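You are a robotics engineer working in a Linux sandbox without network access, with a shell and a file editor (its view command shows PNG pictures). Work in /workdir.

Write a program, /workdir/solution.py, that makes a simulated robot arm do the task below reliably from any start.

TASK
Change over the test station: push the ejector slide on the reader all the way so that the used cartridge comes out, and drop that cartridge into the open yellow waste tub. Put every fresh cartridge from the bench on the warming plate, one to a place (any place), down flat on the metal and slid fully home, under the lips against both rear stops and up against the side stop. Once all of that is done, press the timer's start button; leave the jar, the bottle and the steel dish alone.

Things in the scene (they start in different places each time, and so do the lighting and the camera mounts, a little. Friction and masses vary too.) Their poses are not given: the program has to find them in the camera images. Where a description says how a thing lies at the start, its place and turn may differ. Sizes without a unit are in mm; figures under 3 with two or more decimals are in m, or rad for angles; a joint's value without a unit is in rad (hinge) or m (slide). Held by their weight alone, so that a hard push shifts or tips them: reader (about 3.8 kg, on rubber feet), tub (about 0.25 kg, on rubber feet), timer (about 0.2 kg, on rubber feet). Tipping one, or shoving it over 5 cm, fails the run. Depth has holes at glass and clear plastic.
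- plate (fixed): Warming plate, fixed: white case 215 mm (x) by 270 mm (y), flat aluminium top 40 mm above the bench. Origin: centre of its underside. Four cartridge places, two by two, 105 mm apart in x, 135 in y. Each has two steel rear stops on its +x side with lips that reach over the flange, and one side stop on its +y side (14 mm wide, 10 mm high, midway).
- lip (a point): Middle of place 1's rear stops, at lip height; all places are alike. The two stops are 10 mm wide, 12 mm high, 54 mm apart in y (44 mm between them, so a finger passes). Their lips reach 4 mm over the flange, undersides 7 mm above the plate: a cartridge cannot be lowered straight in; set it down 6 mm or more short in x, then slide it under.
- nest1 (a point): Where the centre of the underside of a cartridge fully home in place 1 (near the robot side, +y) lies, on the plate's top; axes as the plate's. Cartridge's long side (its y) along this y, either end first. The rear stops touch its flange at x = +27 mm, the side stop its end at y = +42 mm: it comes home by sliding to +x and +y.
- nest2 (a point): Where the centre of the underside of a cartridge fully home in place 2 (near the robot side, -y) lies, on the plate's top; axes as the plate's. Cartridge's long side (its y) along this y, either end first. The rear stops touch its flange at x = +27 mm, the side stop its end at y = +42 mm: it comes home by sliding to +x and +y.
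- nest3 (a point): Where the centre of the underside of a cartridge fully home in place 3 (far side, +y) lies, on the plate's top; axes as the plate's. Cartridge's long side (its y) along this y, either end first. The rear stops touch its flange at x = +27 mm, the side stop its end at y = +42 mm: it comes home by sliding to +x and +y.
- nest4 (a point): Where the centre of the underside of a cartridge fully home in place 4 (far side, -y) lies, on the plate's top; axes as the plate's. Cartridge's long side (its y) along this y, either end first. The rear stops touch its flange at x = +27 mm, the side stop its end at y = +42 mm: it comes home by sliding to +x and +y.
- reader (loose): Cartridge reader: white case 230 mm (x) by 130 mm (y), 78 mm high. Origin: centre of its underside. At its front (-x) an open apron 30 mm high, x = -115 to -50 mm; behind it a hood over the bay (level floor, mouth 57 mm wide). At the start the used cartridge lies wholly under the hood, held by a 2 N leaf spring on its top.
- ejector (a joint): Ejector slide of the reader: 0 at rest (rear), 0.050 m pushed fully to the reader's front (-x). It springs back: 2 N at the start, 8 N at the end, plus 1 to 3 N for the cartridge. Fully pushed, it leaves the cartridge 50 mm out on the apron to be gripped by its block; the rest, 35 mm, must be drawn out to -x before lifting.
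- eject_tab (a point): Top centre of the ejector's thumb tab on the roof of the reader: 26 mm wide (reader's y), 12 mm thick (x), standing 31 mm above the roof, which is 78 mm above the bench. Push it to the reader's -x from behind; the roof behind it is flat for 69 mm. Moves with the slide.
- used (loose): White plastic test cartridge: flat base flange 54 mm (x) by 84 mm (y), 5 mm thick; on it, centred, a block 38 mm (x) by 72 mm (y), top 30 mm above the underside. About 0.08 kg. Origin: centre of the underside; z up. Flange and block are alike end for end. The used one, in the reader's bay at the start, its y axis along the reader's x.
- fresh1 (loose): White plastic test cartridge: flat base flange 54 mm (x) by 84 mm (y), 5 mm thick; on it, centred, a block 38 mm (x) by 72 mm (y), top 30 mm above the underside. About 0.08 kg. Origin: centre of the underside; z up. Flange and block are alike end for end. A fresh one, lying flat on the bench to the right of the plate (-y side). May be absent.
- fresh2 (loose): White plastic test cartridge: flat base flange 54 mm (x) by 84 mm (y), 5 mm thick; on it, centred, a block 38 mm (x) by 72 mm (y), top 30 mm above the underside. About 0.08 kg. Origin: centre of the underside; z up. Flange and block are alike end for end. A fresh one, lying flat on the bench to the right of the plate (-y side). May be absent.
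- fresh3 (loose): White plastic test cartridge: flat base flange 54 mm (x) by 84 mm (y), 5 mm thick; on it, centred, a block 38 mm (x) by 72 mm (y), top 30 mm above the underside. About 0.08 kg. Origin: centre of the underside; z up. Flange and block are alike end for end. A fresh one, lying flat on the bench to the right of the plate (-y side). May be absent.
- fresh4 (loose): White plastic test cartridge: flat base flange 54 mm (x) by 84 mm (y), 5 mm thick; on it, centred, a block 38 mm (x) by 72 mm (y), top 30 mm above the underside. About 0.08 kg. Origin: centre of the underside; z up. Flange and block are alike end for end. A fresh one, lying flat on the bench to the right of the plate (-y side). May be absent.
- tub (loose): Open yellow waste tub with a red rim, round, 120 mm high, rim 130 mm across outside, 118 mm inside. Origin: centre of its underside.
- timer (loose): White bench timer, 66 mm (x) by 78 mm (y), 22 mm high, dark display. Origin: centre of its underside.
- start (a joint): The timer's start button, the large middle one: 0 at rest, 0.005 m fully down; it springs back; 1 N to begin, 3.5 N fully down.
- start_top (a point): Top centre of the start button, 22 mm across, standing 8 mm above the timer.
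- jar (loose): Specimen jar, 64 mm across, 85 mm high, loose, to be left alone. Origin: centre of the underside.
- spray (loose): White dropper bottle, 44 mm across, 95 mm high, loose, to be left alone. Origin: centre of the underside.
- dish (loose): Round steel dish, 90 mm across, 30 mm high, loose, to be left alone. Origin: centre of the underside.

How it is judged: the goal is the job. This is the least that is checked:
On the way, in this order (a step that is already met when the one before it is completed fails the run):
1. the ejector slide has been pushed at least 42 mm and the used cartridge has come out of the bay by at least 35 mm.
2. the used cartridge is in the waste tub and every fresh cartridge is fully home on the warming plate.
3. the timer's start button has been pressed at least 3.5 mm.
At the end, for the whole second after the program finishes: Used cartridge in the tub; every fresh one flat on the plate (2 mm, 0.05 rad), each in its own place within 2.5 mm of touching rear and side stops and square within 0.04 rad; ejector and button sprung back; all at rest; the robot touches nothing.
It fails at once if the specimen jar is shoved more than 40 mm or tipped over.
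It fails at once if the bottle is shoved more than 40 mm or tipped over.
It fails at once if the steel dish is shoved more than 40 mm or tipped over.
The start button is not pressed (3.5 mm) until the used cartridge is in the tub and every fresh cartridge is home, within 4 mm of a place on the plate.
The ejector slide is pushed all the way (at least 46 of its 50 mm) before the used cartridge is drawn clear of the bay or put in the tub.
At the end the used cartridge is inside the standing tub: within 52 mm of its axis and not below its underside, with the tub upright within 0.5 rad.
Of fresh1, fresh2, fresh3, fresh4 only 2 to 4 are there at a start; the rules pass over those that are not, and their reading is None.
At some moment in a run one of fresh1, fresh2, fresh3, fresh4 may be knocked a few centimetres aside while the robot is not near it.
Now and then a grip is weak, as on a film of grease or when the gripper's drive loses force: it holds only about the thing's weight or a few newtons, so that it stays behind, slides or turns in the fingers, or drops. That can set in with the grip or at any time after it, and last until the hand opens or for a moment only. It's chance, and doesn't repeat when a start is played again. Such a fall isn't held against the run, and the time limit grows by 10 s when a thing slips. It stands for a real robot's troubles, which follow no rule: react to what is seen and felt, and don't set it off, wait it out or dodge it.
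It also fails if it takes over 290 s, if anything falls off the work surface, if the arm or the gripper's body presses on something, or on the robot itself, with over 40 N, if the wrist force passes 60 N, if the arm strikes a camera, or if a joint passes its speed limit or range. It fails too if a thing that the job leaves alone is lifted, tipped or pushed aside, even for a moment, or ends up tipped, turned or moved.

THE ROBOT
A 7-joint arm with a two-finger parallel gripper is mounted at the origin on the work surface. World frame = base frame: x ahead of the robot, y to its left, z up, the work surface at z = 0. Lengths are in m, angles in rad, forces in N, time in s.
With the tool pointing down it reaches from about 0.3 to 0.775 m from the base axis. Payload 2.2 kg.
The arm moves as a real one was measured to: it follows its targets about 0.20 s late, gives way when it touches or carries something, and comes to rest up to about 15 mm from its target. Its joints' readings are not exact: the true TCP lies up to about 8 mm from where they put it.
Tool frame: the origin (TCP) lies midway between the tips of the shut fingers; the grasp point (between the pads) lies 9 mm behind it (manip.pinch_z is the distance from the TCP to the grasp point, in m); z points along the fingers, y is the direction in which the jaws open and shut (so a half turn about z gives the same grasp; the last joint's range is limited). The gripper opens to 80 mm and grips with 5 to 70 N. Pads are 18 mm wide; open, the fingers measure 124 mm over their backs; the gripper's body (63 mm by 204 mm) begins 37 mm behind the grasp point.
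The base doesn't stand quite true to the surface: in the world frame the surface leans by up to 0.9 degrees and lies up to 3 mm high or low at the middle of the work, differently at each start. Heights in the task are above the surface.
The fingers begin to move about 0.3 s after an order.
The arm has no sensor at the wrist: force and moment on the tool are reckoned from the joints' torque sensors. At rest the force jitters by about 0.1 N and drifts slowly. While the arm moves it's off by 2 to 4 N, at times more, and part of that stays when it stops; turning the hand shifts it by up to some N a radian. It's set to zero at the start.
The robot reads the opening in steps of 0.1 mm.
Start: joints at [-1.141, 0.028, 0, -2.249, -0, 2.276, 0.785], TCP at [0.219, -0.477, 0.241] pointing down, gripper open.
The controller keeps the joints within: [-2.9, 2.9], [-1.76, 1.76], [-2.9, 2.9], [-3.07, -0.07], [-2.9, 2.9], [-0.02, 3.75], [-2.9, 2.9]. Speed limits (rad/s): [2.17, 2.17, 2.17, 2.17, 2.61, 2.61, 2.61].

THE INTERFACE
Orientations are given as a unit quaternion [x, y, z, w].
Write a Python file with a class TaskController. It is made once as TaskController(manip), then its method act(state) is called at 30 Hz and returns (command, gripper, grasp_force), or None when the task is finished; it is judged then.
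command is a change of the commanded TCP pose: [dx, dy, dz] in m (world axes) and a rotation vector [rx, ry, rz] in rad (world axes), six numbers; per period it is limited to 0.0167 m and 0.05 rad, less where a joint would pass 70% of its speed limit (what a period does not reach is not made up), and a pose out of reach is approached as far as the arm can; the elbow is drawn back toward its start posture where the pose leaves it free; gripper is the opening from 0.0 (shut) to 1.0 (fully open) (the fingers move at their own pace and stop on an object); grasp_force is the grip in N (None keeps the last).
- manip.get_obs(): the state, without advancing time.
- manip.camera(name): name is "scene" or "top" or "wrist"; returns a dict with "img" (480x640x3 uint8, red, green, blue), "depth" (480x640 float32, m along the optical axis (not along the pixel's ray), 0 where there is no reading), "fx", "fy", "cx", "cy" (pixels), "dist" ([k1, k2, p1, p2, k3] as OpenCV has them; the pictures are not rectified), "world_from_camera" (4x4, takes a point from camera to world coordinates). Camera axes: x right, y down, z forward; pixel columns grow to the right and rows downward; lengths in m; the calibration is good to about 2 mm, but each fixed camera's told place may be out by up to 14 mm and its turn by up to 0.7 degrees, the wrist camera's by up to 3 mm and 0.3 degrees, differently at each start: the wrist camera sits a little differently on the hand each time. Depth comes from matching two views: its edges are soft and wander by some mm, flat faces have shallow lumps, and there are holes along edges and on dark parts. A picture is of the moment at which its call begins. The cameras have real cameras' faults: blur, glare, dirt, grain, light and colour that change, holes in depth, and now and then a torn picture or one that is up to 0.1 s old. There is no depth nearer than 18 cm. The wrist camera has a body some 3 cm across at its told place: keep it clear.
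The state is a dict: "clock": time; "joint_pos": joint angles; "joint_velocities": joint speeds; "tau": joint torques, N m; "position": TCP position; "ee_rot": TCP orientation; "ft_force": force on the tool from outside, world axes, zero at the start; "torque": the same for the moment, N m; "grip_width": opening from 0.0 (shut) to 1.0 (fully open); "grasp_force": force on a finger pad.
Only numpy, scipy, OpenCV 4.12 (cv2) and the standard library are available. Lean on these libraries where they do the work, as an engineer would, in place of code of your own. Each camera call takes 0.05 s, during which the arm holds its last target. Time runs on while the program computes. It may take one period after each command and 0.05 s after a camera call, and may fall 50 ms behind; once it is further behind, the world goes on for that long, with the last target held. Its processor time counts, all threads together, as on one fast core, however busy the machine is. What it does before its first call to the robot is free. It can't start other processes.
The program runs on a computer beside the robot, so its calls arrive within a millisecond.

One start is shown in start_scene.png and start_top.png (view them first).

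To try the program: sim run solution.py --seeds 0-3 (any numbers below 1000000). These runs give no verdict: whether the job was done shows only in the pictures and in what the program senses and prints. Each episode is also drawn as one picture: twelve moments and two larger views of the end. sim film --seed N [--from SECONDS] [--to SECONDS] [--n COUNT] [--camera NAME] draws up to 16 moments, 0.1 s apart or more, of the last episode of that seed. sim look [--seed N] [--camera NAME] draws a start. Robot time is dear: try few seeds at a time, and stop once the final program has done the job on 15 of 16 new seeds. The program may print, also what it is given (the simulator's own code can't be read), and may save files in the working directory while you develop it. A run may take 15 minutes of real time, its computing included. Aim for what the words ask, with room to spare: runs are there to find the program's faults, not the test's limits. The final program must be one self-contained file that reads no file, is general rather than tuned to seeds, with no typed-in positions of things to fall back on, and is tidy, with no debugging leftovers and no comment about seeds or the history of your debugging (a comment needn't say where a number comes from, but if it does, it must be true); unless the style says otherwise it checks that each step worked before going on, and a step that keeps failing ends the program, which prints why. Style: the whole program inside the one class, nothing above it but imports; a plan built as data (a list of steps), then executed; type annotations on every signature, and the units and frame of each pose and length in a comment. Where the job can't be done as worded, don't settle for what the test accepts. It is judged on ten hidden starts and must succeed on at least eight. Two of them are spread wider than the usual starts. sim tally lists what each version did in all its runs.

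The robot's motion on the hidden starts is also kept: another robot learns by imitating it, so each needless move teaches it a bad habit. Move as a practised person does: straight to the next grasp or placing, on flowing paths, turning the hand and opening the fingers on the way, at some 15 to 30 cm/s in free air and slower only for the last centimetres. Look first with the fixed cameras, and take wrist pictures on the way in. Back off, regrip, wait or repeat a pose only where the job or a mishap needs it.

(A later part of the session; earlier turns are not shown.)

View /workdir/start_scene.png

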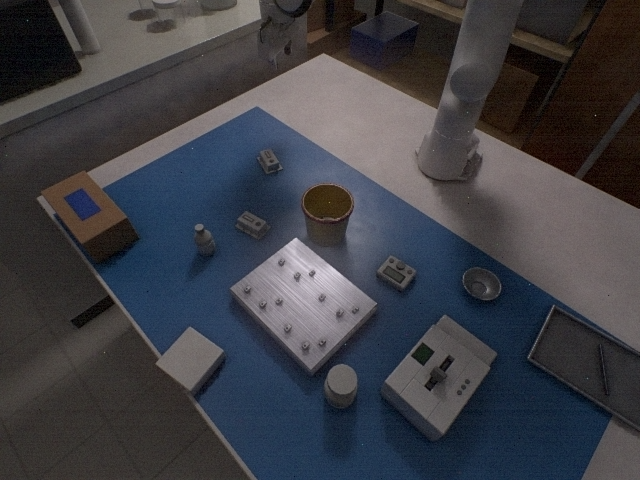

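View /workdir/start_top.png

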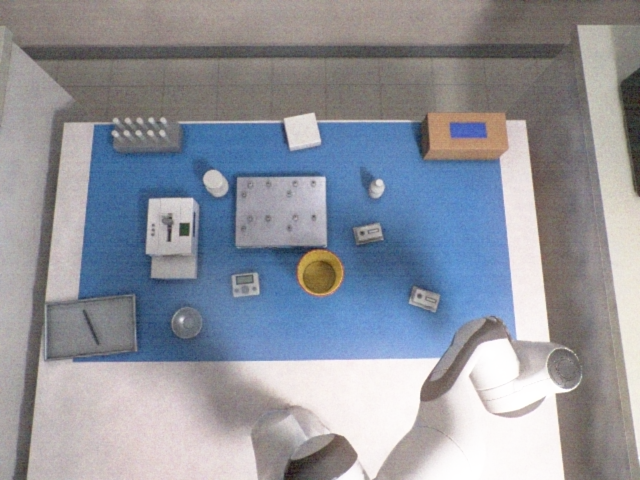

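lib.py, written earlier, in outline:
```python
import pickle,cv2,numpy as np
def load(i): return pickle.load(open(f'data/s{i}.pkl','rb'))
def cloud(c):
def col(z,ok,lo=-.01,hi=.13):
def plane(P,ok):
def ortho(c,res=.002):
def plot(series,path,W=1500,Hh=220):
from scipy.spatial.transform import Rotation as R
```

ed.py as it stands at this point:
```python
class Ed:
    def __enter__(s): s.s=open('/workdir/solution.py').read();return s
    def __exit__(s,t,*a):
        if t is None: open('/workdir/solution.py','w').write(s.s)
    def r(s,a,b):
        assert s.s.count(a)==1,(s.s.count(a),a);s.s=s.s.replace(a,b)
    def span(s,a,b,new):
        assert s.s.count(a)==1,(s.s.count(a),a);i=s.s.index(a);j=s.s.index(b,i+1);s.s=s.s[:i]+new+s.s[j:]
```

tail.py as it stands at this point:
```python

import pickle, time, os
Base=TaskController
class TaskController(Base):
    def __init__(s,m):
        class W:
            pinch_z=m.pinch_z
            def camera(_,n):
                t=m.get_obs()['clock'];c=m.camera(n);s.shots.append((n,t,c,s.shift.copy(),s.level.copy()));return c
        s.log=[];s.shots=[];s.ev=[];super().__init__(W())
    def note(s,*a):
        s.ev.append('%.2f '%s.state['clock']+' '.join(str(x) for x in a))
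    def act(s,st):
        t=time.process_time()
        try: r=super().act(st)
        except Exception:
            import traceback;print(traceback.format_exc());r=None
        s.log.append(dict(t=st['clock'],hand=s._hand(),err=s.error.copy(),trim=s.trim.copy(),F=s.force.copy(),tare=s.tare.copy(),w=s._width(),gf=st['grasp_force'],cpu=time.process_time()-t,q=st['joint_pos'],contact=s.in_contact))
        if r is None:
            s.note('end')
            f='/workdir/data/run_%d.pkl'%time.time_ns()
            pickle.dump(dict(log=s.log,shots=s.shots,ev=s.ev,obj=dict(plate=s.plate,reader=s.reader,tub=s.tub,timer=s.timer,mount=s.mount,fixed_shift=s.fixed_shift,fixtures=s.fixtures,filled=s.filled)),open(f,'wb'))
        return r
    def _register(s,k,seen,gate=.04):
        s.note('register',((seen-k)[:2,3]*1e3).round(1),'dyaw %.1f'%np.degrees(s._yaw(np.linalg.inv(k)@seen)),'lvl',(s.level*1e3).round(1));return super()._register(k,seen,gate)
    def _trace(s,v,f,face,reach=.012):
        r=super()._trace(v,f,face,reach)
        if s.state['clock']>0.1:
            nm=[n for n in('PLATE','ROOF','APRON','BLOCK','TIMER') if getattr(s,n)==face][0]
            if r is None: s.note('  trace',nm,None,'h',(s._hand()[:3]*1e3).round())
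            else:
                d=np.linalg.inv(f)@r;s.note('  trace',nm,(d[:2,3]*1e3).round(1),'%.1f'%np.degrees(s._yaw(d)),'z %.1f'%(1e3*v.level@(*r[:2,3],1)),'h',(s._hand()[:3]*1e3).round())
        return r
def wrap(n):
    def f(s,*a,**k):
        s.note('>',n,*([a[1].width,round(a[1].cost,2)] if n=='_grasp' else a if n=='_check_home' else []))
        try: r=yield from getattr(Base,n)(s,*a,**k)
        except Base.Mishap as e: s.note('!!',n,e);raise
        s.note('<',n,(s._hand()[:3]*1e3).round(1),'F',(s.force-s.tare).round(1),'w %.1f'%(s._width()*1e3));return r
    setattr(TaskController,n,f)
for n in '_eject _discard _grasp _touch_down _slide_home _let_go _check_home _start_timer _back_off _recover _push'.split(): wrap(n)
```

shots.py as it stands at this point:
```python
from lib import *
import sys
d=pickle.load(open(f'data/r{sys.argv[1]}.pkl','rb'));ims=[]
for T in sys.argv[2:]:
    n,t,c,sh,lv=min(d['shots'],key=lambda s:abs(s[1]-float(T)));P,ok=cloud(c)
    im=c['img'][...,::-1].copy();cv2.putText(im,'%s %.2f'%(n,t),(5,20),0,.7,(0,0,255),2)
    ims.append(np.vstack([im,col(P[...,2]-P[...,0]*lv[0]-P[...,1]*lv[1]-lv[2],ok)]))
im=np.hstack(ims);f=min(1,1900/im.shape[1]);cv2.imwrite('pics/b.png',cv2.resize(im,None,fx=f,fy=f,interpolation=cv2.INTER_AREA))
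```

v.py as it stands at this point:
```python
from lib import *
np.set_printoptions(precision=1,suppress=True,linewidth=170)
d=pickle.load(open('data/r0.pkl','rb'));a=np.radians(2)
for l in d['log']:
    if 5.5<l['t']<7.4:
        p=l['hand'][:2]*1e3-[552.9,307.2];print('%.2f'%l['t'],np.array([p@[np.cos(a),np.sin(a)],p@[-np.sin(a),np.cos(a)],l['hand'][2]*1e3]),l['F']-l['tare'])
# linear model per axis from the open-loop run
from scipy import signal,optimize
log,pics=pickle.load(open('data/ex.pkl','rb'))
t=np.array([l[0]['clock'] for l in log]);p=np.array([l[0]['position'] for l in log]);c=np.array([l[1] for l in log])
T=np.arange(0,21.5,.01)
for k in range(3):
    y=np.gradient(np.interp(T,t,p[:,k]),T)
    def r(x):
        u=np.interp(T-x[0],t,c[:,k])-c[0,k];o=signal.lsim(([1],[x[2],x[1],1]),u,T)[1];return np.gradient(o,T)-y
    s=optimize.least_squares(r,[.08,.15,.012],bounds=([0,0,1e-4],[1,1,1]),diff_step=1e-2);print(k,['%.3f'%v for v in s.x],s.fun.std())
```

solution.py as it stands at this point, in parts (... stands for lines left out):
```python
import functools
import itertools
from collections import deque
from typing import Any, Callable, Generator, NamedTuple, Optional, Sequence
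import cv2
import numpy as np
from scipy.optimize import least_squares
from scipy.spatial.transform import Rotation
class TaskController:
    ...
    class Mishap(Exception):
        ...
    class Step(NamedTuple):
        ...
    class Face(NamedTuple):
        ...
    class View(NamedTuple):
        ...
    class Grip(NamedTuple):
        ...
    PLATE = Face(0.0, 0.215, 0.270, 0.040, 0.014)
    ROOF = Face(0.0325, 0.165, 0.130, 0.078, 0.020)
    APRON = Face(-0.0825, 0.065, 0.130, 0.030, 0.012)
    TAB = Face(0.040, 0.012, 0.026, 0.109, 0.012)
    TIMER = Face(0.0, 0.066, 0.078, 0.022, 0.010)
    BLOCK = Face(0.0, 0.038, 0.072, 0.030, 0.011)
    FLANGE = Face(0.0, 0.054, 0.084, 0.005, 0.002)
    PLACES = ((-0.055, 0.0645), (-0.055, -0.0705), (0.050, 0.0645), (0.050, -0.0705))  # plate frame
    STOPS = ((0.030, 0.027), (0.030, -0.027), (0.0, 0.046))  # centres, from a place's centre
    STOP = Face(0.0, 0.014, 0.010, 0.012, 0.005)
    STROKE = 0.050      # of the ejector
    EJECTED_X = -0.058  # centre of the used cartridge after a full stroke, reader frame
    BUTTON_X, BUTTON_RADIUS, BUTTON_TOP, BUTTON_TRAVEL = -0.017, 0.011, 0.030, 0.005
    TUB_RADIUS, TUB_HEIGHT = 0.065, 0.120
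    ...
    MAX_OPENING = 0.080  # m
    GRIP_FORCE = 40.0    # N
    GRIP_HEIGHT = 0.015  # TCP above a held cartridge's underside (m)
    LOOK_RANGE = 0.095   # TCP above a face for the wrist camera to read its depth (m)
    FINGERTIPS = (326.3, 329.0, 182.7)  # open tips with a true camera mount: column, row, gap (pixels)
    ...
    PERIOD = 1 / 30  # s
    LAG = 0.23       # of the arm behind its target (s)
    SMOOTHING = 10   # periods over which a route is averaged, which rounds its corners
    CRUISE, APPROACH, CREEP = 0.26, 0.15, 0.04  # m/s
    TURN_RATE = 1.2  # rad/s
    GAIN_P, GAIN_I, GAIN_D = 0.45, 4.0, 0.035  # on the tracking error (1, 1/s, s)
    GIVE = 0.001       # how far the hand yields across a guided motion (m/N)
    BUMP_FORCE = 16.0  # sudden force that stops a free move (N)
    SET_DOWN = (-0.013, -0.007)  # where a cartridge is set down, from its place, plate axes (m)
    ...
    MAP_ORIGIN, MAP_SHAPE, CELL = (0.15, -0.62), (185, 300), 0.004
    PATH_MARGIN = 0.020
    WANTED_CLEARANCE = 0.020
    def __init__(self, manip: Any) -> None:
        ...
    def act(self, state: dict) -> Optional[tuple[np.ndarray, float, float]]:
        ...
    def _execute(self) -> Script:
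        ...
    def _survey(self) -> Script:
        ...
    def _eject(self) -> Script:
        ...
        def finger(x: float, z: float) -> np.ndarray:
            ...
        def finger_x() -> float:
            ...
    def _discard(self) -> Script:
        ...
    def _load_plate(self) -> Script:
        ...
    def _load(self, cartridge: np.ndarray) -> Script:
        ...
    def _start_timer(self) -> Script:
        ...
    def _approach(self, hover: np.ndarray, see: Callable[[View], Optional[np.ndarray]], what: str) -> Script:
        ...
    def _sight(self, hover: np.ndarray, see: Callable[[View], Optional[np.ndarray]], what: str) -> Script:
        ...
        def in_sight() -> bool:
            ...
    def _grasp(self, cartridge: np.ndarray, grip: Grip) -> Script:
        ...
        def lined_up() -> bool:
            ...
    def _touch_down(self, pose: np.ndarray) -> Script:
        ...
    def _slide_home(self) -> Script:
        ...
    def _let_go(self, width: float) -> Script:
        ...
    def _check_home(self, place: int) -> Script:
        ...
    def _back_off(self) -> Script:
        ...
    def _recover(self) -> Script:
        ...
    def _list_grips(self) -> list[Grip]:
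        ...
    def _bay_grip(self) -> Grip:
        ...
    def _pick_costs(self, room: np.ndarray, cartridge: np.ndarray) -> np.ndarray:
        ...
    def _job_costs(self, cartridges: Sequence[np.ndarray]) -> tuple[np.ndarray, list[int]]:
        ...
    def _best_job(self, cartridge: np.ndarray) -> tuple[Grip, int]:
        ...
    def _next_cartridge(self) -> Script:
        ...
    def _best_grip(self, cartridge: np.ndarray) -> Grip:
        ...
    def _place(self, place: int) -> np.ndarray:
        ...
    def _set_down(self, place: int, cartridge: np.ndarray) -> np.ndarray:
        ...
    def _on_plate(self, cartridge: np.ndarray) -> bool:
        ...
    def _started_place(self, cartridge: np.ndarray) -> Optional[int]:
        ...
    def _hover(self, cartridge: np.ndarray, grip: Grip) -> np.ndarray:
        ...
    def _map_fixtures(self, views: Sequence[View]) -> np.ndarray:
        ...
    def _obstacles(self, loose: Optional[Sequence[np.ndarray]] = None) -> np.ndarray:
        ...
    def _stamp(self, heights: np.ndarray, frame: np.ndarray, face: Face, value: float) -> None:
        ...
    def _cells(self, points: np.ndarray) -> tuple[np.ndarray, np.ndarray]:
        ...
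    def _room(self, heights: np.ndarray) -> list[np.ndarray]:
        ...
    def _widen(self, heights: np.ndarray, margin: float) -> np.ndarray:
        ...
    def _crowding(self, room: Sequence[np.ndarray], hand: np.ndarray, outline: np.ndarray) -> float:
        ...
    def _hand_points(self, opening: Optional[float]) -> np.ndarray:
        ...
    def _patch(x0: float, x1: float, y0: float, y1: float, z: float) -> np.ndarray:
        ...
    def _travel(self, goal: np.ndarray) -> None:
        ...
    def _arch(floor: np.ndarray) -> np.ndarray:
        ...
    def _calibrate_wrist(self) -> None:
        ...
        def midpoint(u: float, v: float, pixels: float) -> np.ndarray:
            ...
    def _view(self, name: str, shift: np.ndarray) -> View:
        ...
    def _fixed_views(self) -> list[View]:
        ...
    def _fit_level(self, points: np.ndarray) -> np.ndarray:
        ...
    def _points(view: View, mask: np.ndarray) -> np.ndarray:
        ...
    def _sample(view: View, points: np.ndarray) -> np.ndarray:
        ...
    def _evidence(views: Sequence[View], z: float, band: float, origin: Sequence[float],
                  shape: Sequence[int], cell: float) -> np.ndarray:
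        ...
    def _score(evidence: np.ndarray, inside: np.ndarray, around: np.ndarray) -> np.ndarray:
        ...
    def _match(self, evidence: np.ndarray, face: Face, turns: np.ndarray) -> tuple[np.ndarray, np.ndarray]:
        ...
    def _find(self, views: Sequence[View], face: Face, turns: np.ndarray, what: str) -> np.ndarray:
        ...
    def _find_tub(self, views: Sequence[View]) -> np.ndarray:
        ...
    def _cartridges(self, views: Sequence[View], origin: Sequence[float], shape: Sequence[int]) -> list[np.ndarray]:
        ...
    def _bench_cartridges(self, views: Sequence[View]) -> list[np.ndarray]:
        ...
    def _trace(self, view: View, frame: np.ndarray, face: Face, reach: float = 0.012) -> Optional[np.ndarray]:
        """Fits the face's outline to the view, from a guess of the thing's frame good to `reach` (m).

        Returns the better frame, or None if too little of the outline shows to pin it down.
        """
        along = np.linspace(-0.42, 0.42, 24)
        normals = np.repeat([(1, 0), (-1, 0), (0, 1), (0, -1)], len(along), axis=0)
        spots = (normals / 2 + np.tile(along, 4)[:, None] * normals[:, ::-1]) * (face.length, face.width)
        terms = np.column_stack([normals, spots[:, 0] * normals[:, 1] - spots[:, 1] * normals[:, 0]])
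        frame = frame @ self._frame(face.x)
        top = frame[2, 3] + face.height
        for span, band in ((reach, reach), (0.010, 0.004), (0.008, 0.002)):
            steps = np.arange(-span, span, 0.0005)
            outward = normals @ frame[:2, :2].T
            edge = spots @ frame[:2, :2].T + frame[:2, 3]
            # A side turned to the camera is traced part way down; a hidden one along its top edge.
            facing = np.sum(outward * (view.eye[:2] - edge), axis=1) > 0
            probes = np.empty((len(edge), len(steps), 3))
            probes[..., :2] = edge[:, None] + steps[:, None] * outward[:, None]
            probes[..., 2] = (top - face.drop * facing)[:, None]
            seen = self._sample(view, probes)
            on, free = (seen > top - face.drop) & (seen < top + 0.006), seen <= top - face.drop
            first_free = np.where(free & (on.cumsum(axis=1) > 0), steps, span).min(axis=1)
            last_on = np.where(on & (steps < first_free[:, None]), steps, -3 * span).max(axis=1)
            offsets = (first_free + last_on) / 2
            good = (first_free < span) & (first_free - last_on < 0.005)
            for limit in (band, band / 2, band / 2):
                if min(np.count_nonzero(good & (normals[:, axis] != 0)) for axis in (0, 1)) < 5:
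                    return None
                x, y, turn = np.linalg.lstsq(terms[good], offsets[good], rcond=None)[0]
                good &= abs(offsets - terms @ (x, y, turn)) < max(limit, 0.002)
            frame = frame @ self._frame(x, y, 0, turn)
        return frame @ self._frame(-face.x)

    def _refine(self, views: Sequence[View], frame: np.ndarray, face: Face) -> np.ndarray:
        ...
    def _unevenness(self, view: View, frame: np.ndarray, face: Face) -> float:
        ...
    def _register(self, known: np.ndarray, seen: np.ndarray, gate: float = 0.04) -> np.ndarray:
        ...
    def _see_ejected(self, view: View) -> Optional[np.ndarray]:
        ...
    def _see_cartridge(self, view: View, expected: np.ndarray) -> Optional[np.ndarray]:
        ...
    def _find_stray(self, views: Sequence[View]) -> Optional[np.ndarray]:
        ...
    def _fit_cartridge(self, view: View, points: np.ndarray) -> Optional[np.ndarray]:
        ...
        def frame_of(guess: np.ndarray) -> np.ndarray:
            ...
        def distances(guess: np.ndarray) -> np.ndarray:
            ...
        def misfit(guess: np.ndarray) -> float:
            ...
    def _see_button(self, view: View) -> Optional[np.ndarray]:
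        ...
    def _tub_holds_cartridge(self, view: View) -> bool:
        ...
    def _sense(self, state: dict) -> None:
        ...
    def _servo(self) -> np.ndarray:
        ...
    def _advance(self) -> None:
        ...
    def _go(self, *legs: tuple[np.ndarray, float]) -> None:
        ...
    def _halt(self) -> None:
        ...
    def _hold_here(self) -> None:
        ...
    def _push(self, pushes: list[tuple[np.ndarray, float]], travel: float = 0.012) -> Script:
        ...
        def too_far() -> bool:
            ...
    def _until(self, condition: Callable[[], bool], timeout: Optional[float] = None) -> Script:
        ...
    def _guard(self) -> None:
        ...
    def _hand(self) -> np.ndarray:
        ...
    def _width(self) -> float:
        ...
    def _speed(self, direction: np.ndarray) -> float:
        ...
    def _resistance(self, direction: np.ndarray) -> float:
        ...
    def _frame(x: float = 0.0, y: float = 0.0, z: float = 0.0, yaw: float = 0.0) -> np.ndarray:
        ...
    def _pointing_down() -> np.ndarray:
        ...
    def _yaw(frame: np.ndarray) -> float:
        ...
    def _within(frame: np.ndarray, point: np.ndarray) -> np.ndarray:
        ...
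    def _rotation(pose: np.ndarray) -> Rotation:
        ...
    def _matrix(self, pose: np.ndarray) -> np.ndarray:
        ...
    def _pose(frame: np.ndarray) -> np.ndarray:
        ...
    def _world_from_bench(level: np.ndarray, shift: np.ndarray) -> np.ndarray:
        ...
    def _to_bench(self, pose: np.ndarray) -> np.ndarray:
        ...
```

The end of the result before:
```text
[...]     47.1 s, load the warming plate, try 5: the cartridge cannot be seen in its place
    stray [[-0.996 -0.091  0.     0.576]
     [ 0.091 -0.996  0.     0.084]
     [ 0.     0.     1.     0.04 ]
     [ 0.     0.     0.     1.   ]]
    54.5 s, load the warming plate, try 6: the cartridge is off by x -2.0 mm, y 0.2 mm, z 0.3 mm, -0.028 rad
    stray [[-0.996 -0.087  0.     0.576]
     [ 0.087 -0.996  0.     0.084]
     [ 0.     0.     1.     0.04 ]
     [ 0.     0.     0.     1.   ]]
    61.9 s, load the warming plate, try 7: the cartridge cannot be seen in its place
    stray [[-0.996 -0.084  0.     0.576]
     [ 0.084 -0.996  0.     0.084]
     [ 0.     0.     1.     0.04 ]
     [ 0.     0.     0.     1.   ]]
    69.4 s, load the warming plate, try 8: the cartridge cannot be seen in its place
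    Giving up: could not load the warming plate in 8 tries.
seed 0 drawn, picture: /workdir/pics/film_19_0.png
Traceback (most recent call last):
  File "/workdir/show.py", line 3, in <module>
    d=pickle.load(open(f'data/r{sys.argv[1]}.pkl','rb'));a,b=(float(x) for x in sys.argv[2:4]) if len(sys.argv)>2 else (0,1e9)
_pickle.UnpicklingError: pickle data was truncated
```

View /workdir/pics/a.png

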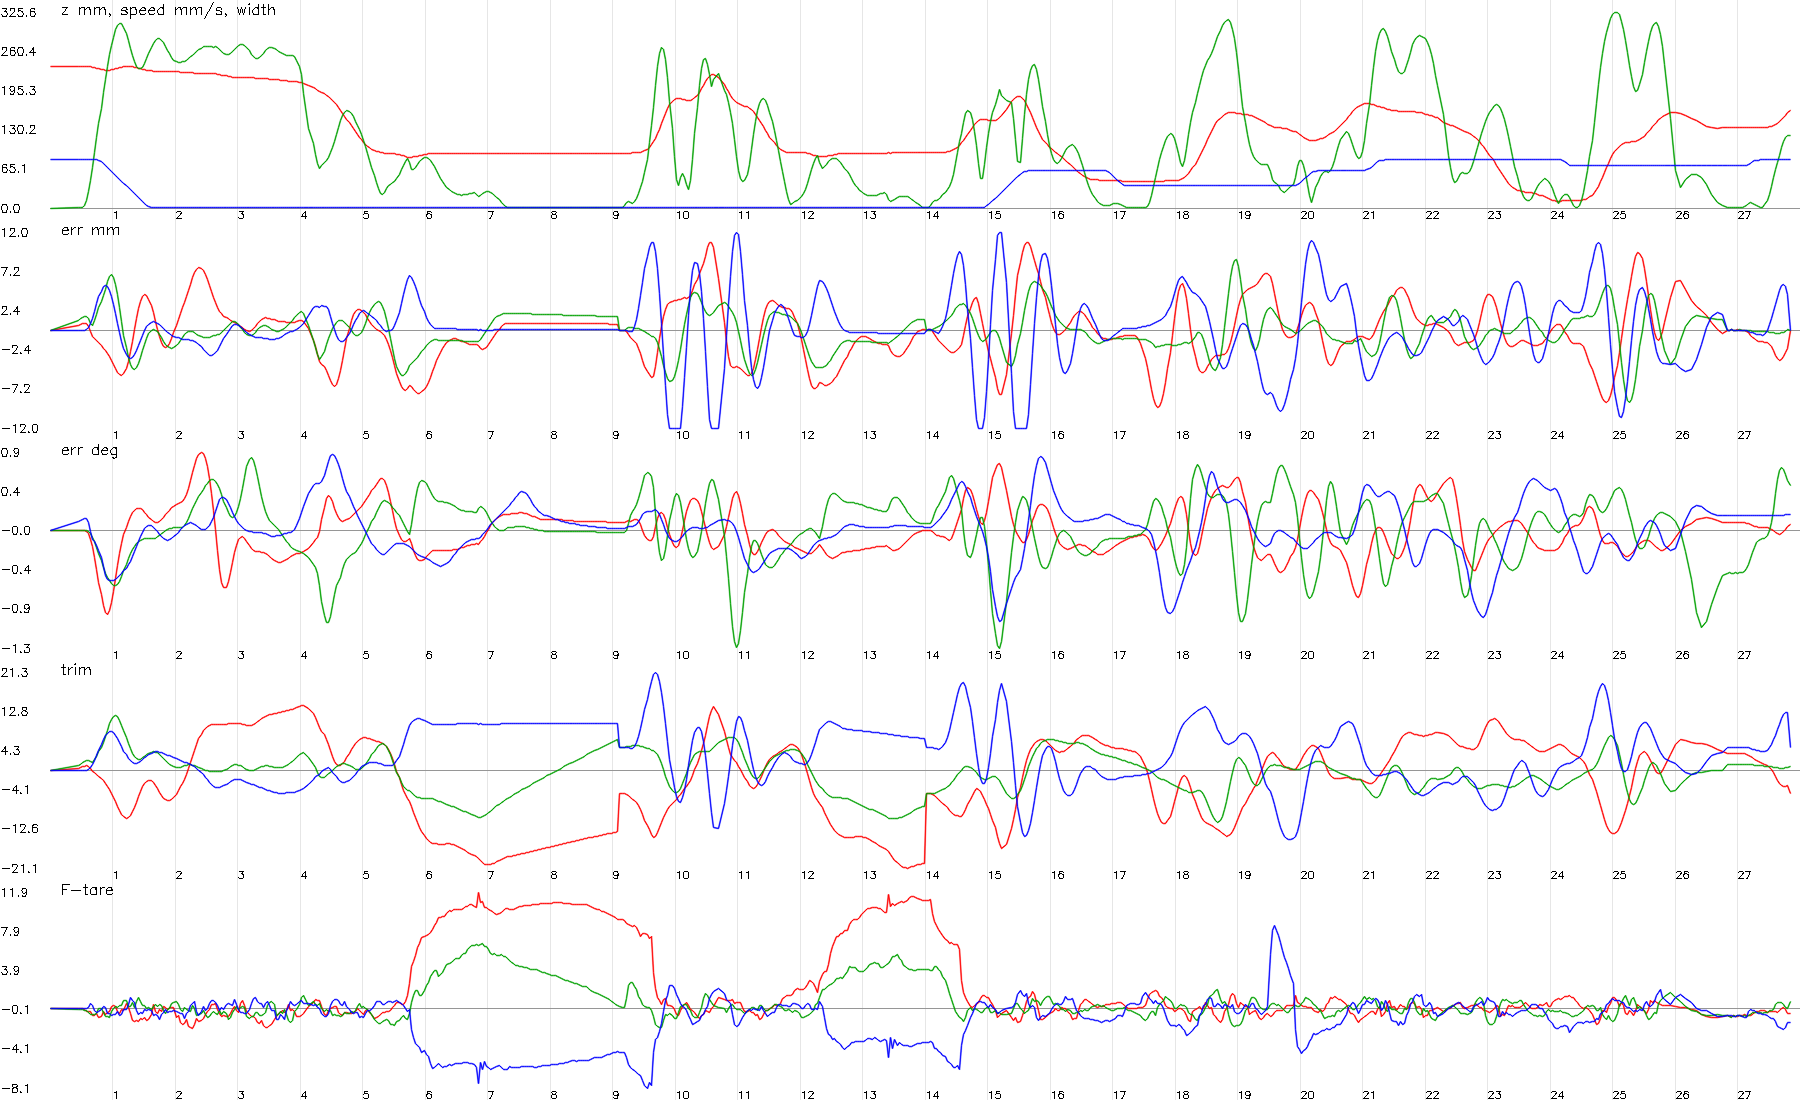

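```bash
cd /workdir; ls -la data/r0.pkl; python3 - <<'E'
s=open('tail.py').read()
s=s.replace("pickle.dump(dict(log=s.log,shots=s.shots,","pickle.dump(dict(log=s.log,shots=[(n,t,dict(c,img=cv2.imencode('.jpg',c['img'])[1],depth=cv2.imencode('.png',(np.minimum(c['depth'],3)*2e4).astype(np.uint16))[1]),a,b) for n,t,c,a,b in s.shots[:130]],")
open('tail.py','w').write(s)
s=open('shots.py').read().replace("pickle.load(open(f'data/r{sys.argv[1]}.pkl','rb'))","run(sys.argv[1])");open('shots.py','w').write(s)
E
cat >> lib.py <<'E'
def run(i):
    d=pickle.load(open(f'data/r{i}.pkl','rb'))
    for s in d['shots']:
        c=s[2];c['img']=cv2.imdecode(c['img'],1);c['depth']=cv2.imdecode(c['depth'],-1).astype(np.float32)/2e4
    return d
class One:
    def camera(s,n): return s.c
E
cat > v.py <<'E'
from lib import *
from solution import TaskController as TC
np.set_printoptions(precision=1,suppress=True,linewidth=200)
log,pics=pickle.load(open('data/ex.pkl','rb'))
m=One();c=TC(m);m.c=pics[6][2];c.level=np.array([.018,.004,0]);v=c._view('wrist',np.zeros(2))
f=c._frame(.626,.009,0,np.radians(-4.2));print(c._trace(v,f,c.PLATE))
for p0,n in(((-.1075,.02),(-1,0)),((-.05,.135),(0,1)),((-.05,-.135),(0,-1)),((.1075,0),(1,0))):
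    st=np.arange(-.008,.008,.0005);P=np.c_[np.array(p0)+st[:,None]*n,np.full(len(st),.04)]@f[:3,:3].T+f[:3,3]
    print(c._sample(v,P[None])*1e3)
E
python3 v.py
```

```text
-rw-r--r-- 1 agent agent 67108864 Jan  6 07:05 data/r0.pkl
None
[[39.9 40.1 40.1 39.7 39.7 39.7 39.3 39.3 31.  31.   8.1  8.1  8.1  0.2  0.2 -0.1 -0.1 -0.1  0.3  0.3  0.1  0.1 -0.1 -0.1 -0.1 -0.1 -0.1  0.2  0.2  0.2  0.3  0.3]]
[[39.7 39.5 39.5 39.7 40.  39.5 39.5 39.4 38.5 38.5 28.7 28.7  8.7  8.7  2.2  2.2  1.1  1.1  0.8  0.8  0.6  0.5  0.5  0.5  0.5  0.   0.  -0.1 -0.1 -0.  -0.   0.3]]
[[39.3 39.6 39.6 39.7 39.7 39.2 39.2 31.4 31.4  9.3  9.3  9.3  0.4  0.4  0.2  0.2  0.1  0.1 -0.3 -0.3 -0.1 -0.1  0.5  0.5  0.6  0.6  0.8  0.8  0.2  0.2  0.1  0.1]]
[[39.5 39.4 39.8 39.6 39.6 39.7 39.6 39.6 39.2 39.2 36.3 25.8 23.   9.9  9.9  1.8  1.   0.6  0.2  0.3  0.3  0.6  0.4  0.2 -0.1 -0.2 -0.2  0.4  0.  -0.3 -0.4 -0.2]]
```

```bash
cd /workdir; python3 - <<'E'
from ed import Ed
with Ed() as e:
    e.r("""        terms = np.column_stack([normals, spots[:, 0] * normals[:, 1] - spots[:, 1] * normals[:, 0]])
""","""        # Unknowns: shift in x and y, turn, and a swelling of the whole outline as blurred depth makes it.
        terms = np.column_stack([normals, spots[:, 0] * normals[:, 1] - spots[:, 1] * normals[:, 0], np.ones(len(spots))])
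""")
    e.span("            for limit in (band, band / 2","            frame = frame @ self._frame(x, y, 0, turn)","""            kept = good
            for limit in (band, band / 2, band / 2):
                if min(np.count_nonzero(kept & (normals[:, axis] != 0)) for axis in (0, 1)) < 5:
                    return None
                fit = np.linalg.lstsq(np.vstack([terms[kept], (0, 0, 0, 1)]), np.r_[offsets[kept], 0], rcond=None)[0]
                kept = good & (abs(offsets - terms @ fit) < max(limit, 0.0015))
            x, y, turn, swelling = fit
""")
    e.r("        return frame @ self._frame(-face.x)\n\n    def _refine","        self.dbg = (swelling, kept.reshape(4, -1).sum(1), np.std((offsets - terms @ fit)[kept]))\n        return frame @ self._frame(-face.x) if abs(swelling) < 0.004 else None\n\n    def _refine")
E
cat > v.py <<'E'
from lib import *
from solution import TaskController as TC
np.set_printoptions(precision=1,suppress=True,linewidth=200)
log,pics=pickle.load(open('data/ex.pkl','rb'))
m=One();c=TC(m);c.level=np.array([.018,.004,0]);c.mount=np.array([-1,-1.6,-.5])*1e-3
def T(k,f,face):
    m.c=pics[k][2];v=c._view('wrist',np.zeros(2));r=c._trace(v,f,face,.02)
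    print(pics[k][0],None if r is None else (r[:2,3]*1e3,round(np.degrees(c._yaw(r)),2)),round(c.dbg[0]*1e3,2),c.dbg[1],round(c.dbg[2]*1e3,2));return v,r
f=c._frame(.626,.009,0,np.radians(-4.2))
for k in(7,4,6): v,r=T(k,f,c.PLATE)
c.plate=r
for p in range(4):
    for s in c.STOPS:
        fc=c.Face(0,.014,.010,.012,.005) if s[0] else c.Face(0,.014,.008,.010,.004)
        g=c._place(p)@c._frame(*s);q=c._trace(v,g,fc,.008)
        print(p,s,None if q is None else c._within(c._place(p),q[:3,3])*1e3,round(c.dbg[0]*1e3,2))
for k in(0,2): T(k,c._frame(.557,-.344,0,.08),c.BLOCK);T(k,c._frame(.461,-.395,0,.46),c.BLOCK)
v,r=T(4,c._frame(.55,.311,0,.03),c.ROOF);T(4,r,c.APRON);T(5,r,c.APRON);T(4,r,c.TAB);T(3,c._frame(.449,-.039,0,-.14),c.TIMER)
E
python3 v.py
```

```text
plate2 (array([624.5,   4.2]), np.float64(-4.4)) -2.88 [21 17  0  8] 0.58
reader (array([637.1,  16.5]), np.float64(-4.54)) -0.0 [ 0 17 23  0] 0.54
plate (array([628.6,  10.4]), np.float64(-4.27)) -2.81 [24 21 23 24] 0.48
0 (0.03, 0.027) [28.9 26.6  0. ] -0.23
0 (0.03, -0.027) [ 29.  -27.4   0. ] 0.19
0 (0.0, 0.046) [-1.  45.5  0. ] -0.65
1 (0.03, 0.027) [29.4 27.3  0. ] -0.42
1 (0.03, -0.027) [ 28.8 -26.9   0. ] -0.34
1 (0.0, 0.046) [-0.6 46.1  0. ] -0.38
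2 (0.03, 0.027) [28.4 26.5  0. ] -0.05
2 (0.03, -0.027) [ 28.5 -27.4   0. ] 0.14
2 (0.0, 0.046) [-1.4 45.4  0. ] -0.18
3 (0.03, 0.027) [28.2 27.   0. ] -0.25
3 (0.03, -0.027) [ 28.1 -27.    0. ] -0.03
3 (0.0, 0.046) [-1.2 46.1  0. ] -0.06
cart (array([ 557.8, -346.8]), np.float64(4.59)) -0.54 [24 24 24 24] 0.52
cart (array([ 462.9, -396.9]), np.float64(26.49)) -0.85 [24 24 24 24] 0.37
cart0 (array([ 559.8, -343.8]), np.float64(4.34)) -0.48 [24 24 24 24] 0.42
cart0 (array([ 464.4, -394.5]), np.float64(26.6)) -0.93 [24 24 24 24] 0.59
reader (array([552.5, 311.8]), np.float64(1.62)) -1.01 [24 24 24 24] 0.65
reader (array([554.2, 313.8]), np.float64(2.14)) -1.54 [ 0 24 12 12] 0.59
reader2 (array([552.4, 315.5]), np.float64(1.73)) -1.3 [ 0 24 18 18] 0.49
reader (array([552.2, 312.6]), np.float64(0.05)) -0.49 [24 24 24 23] 0.58
timer (array([451.2, -37.8]), np.float64(-8.34)) -1.34 [24 24 24 24] 0.46
```

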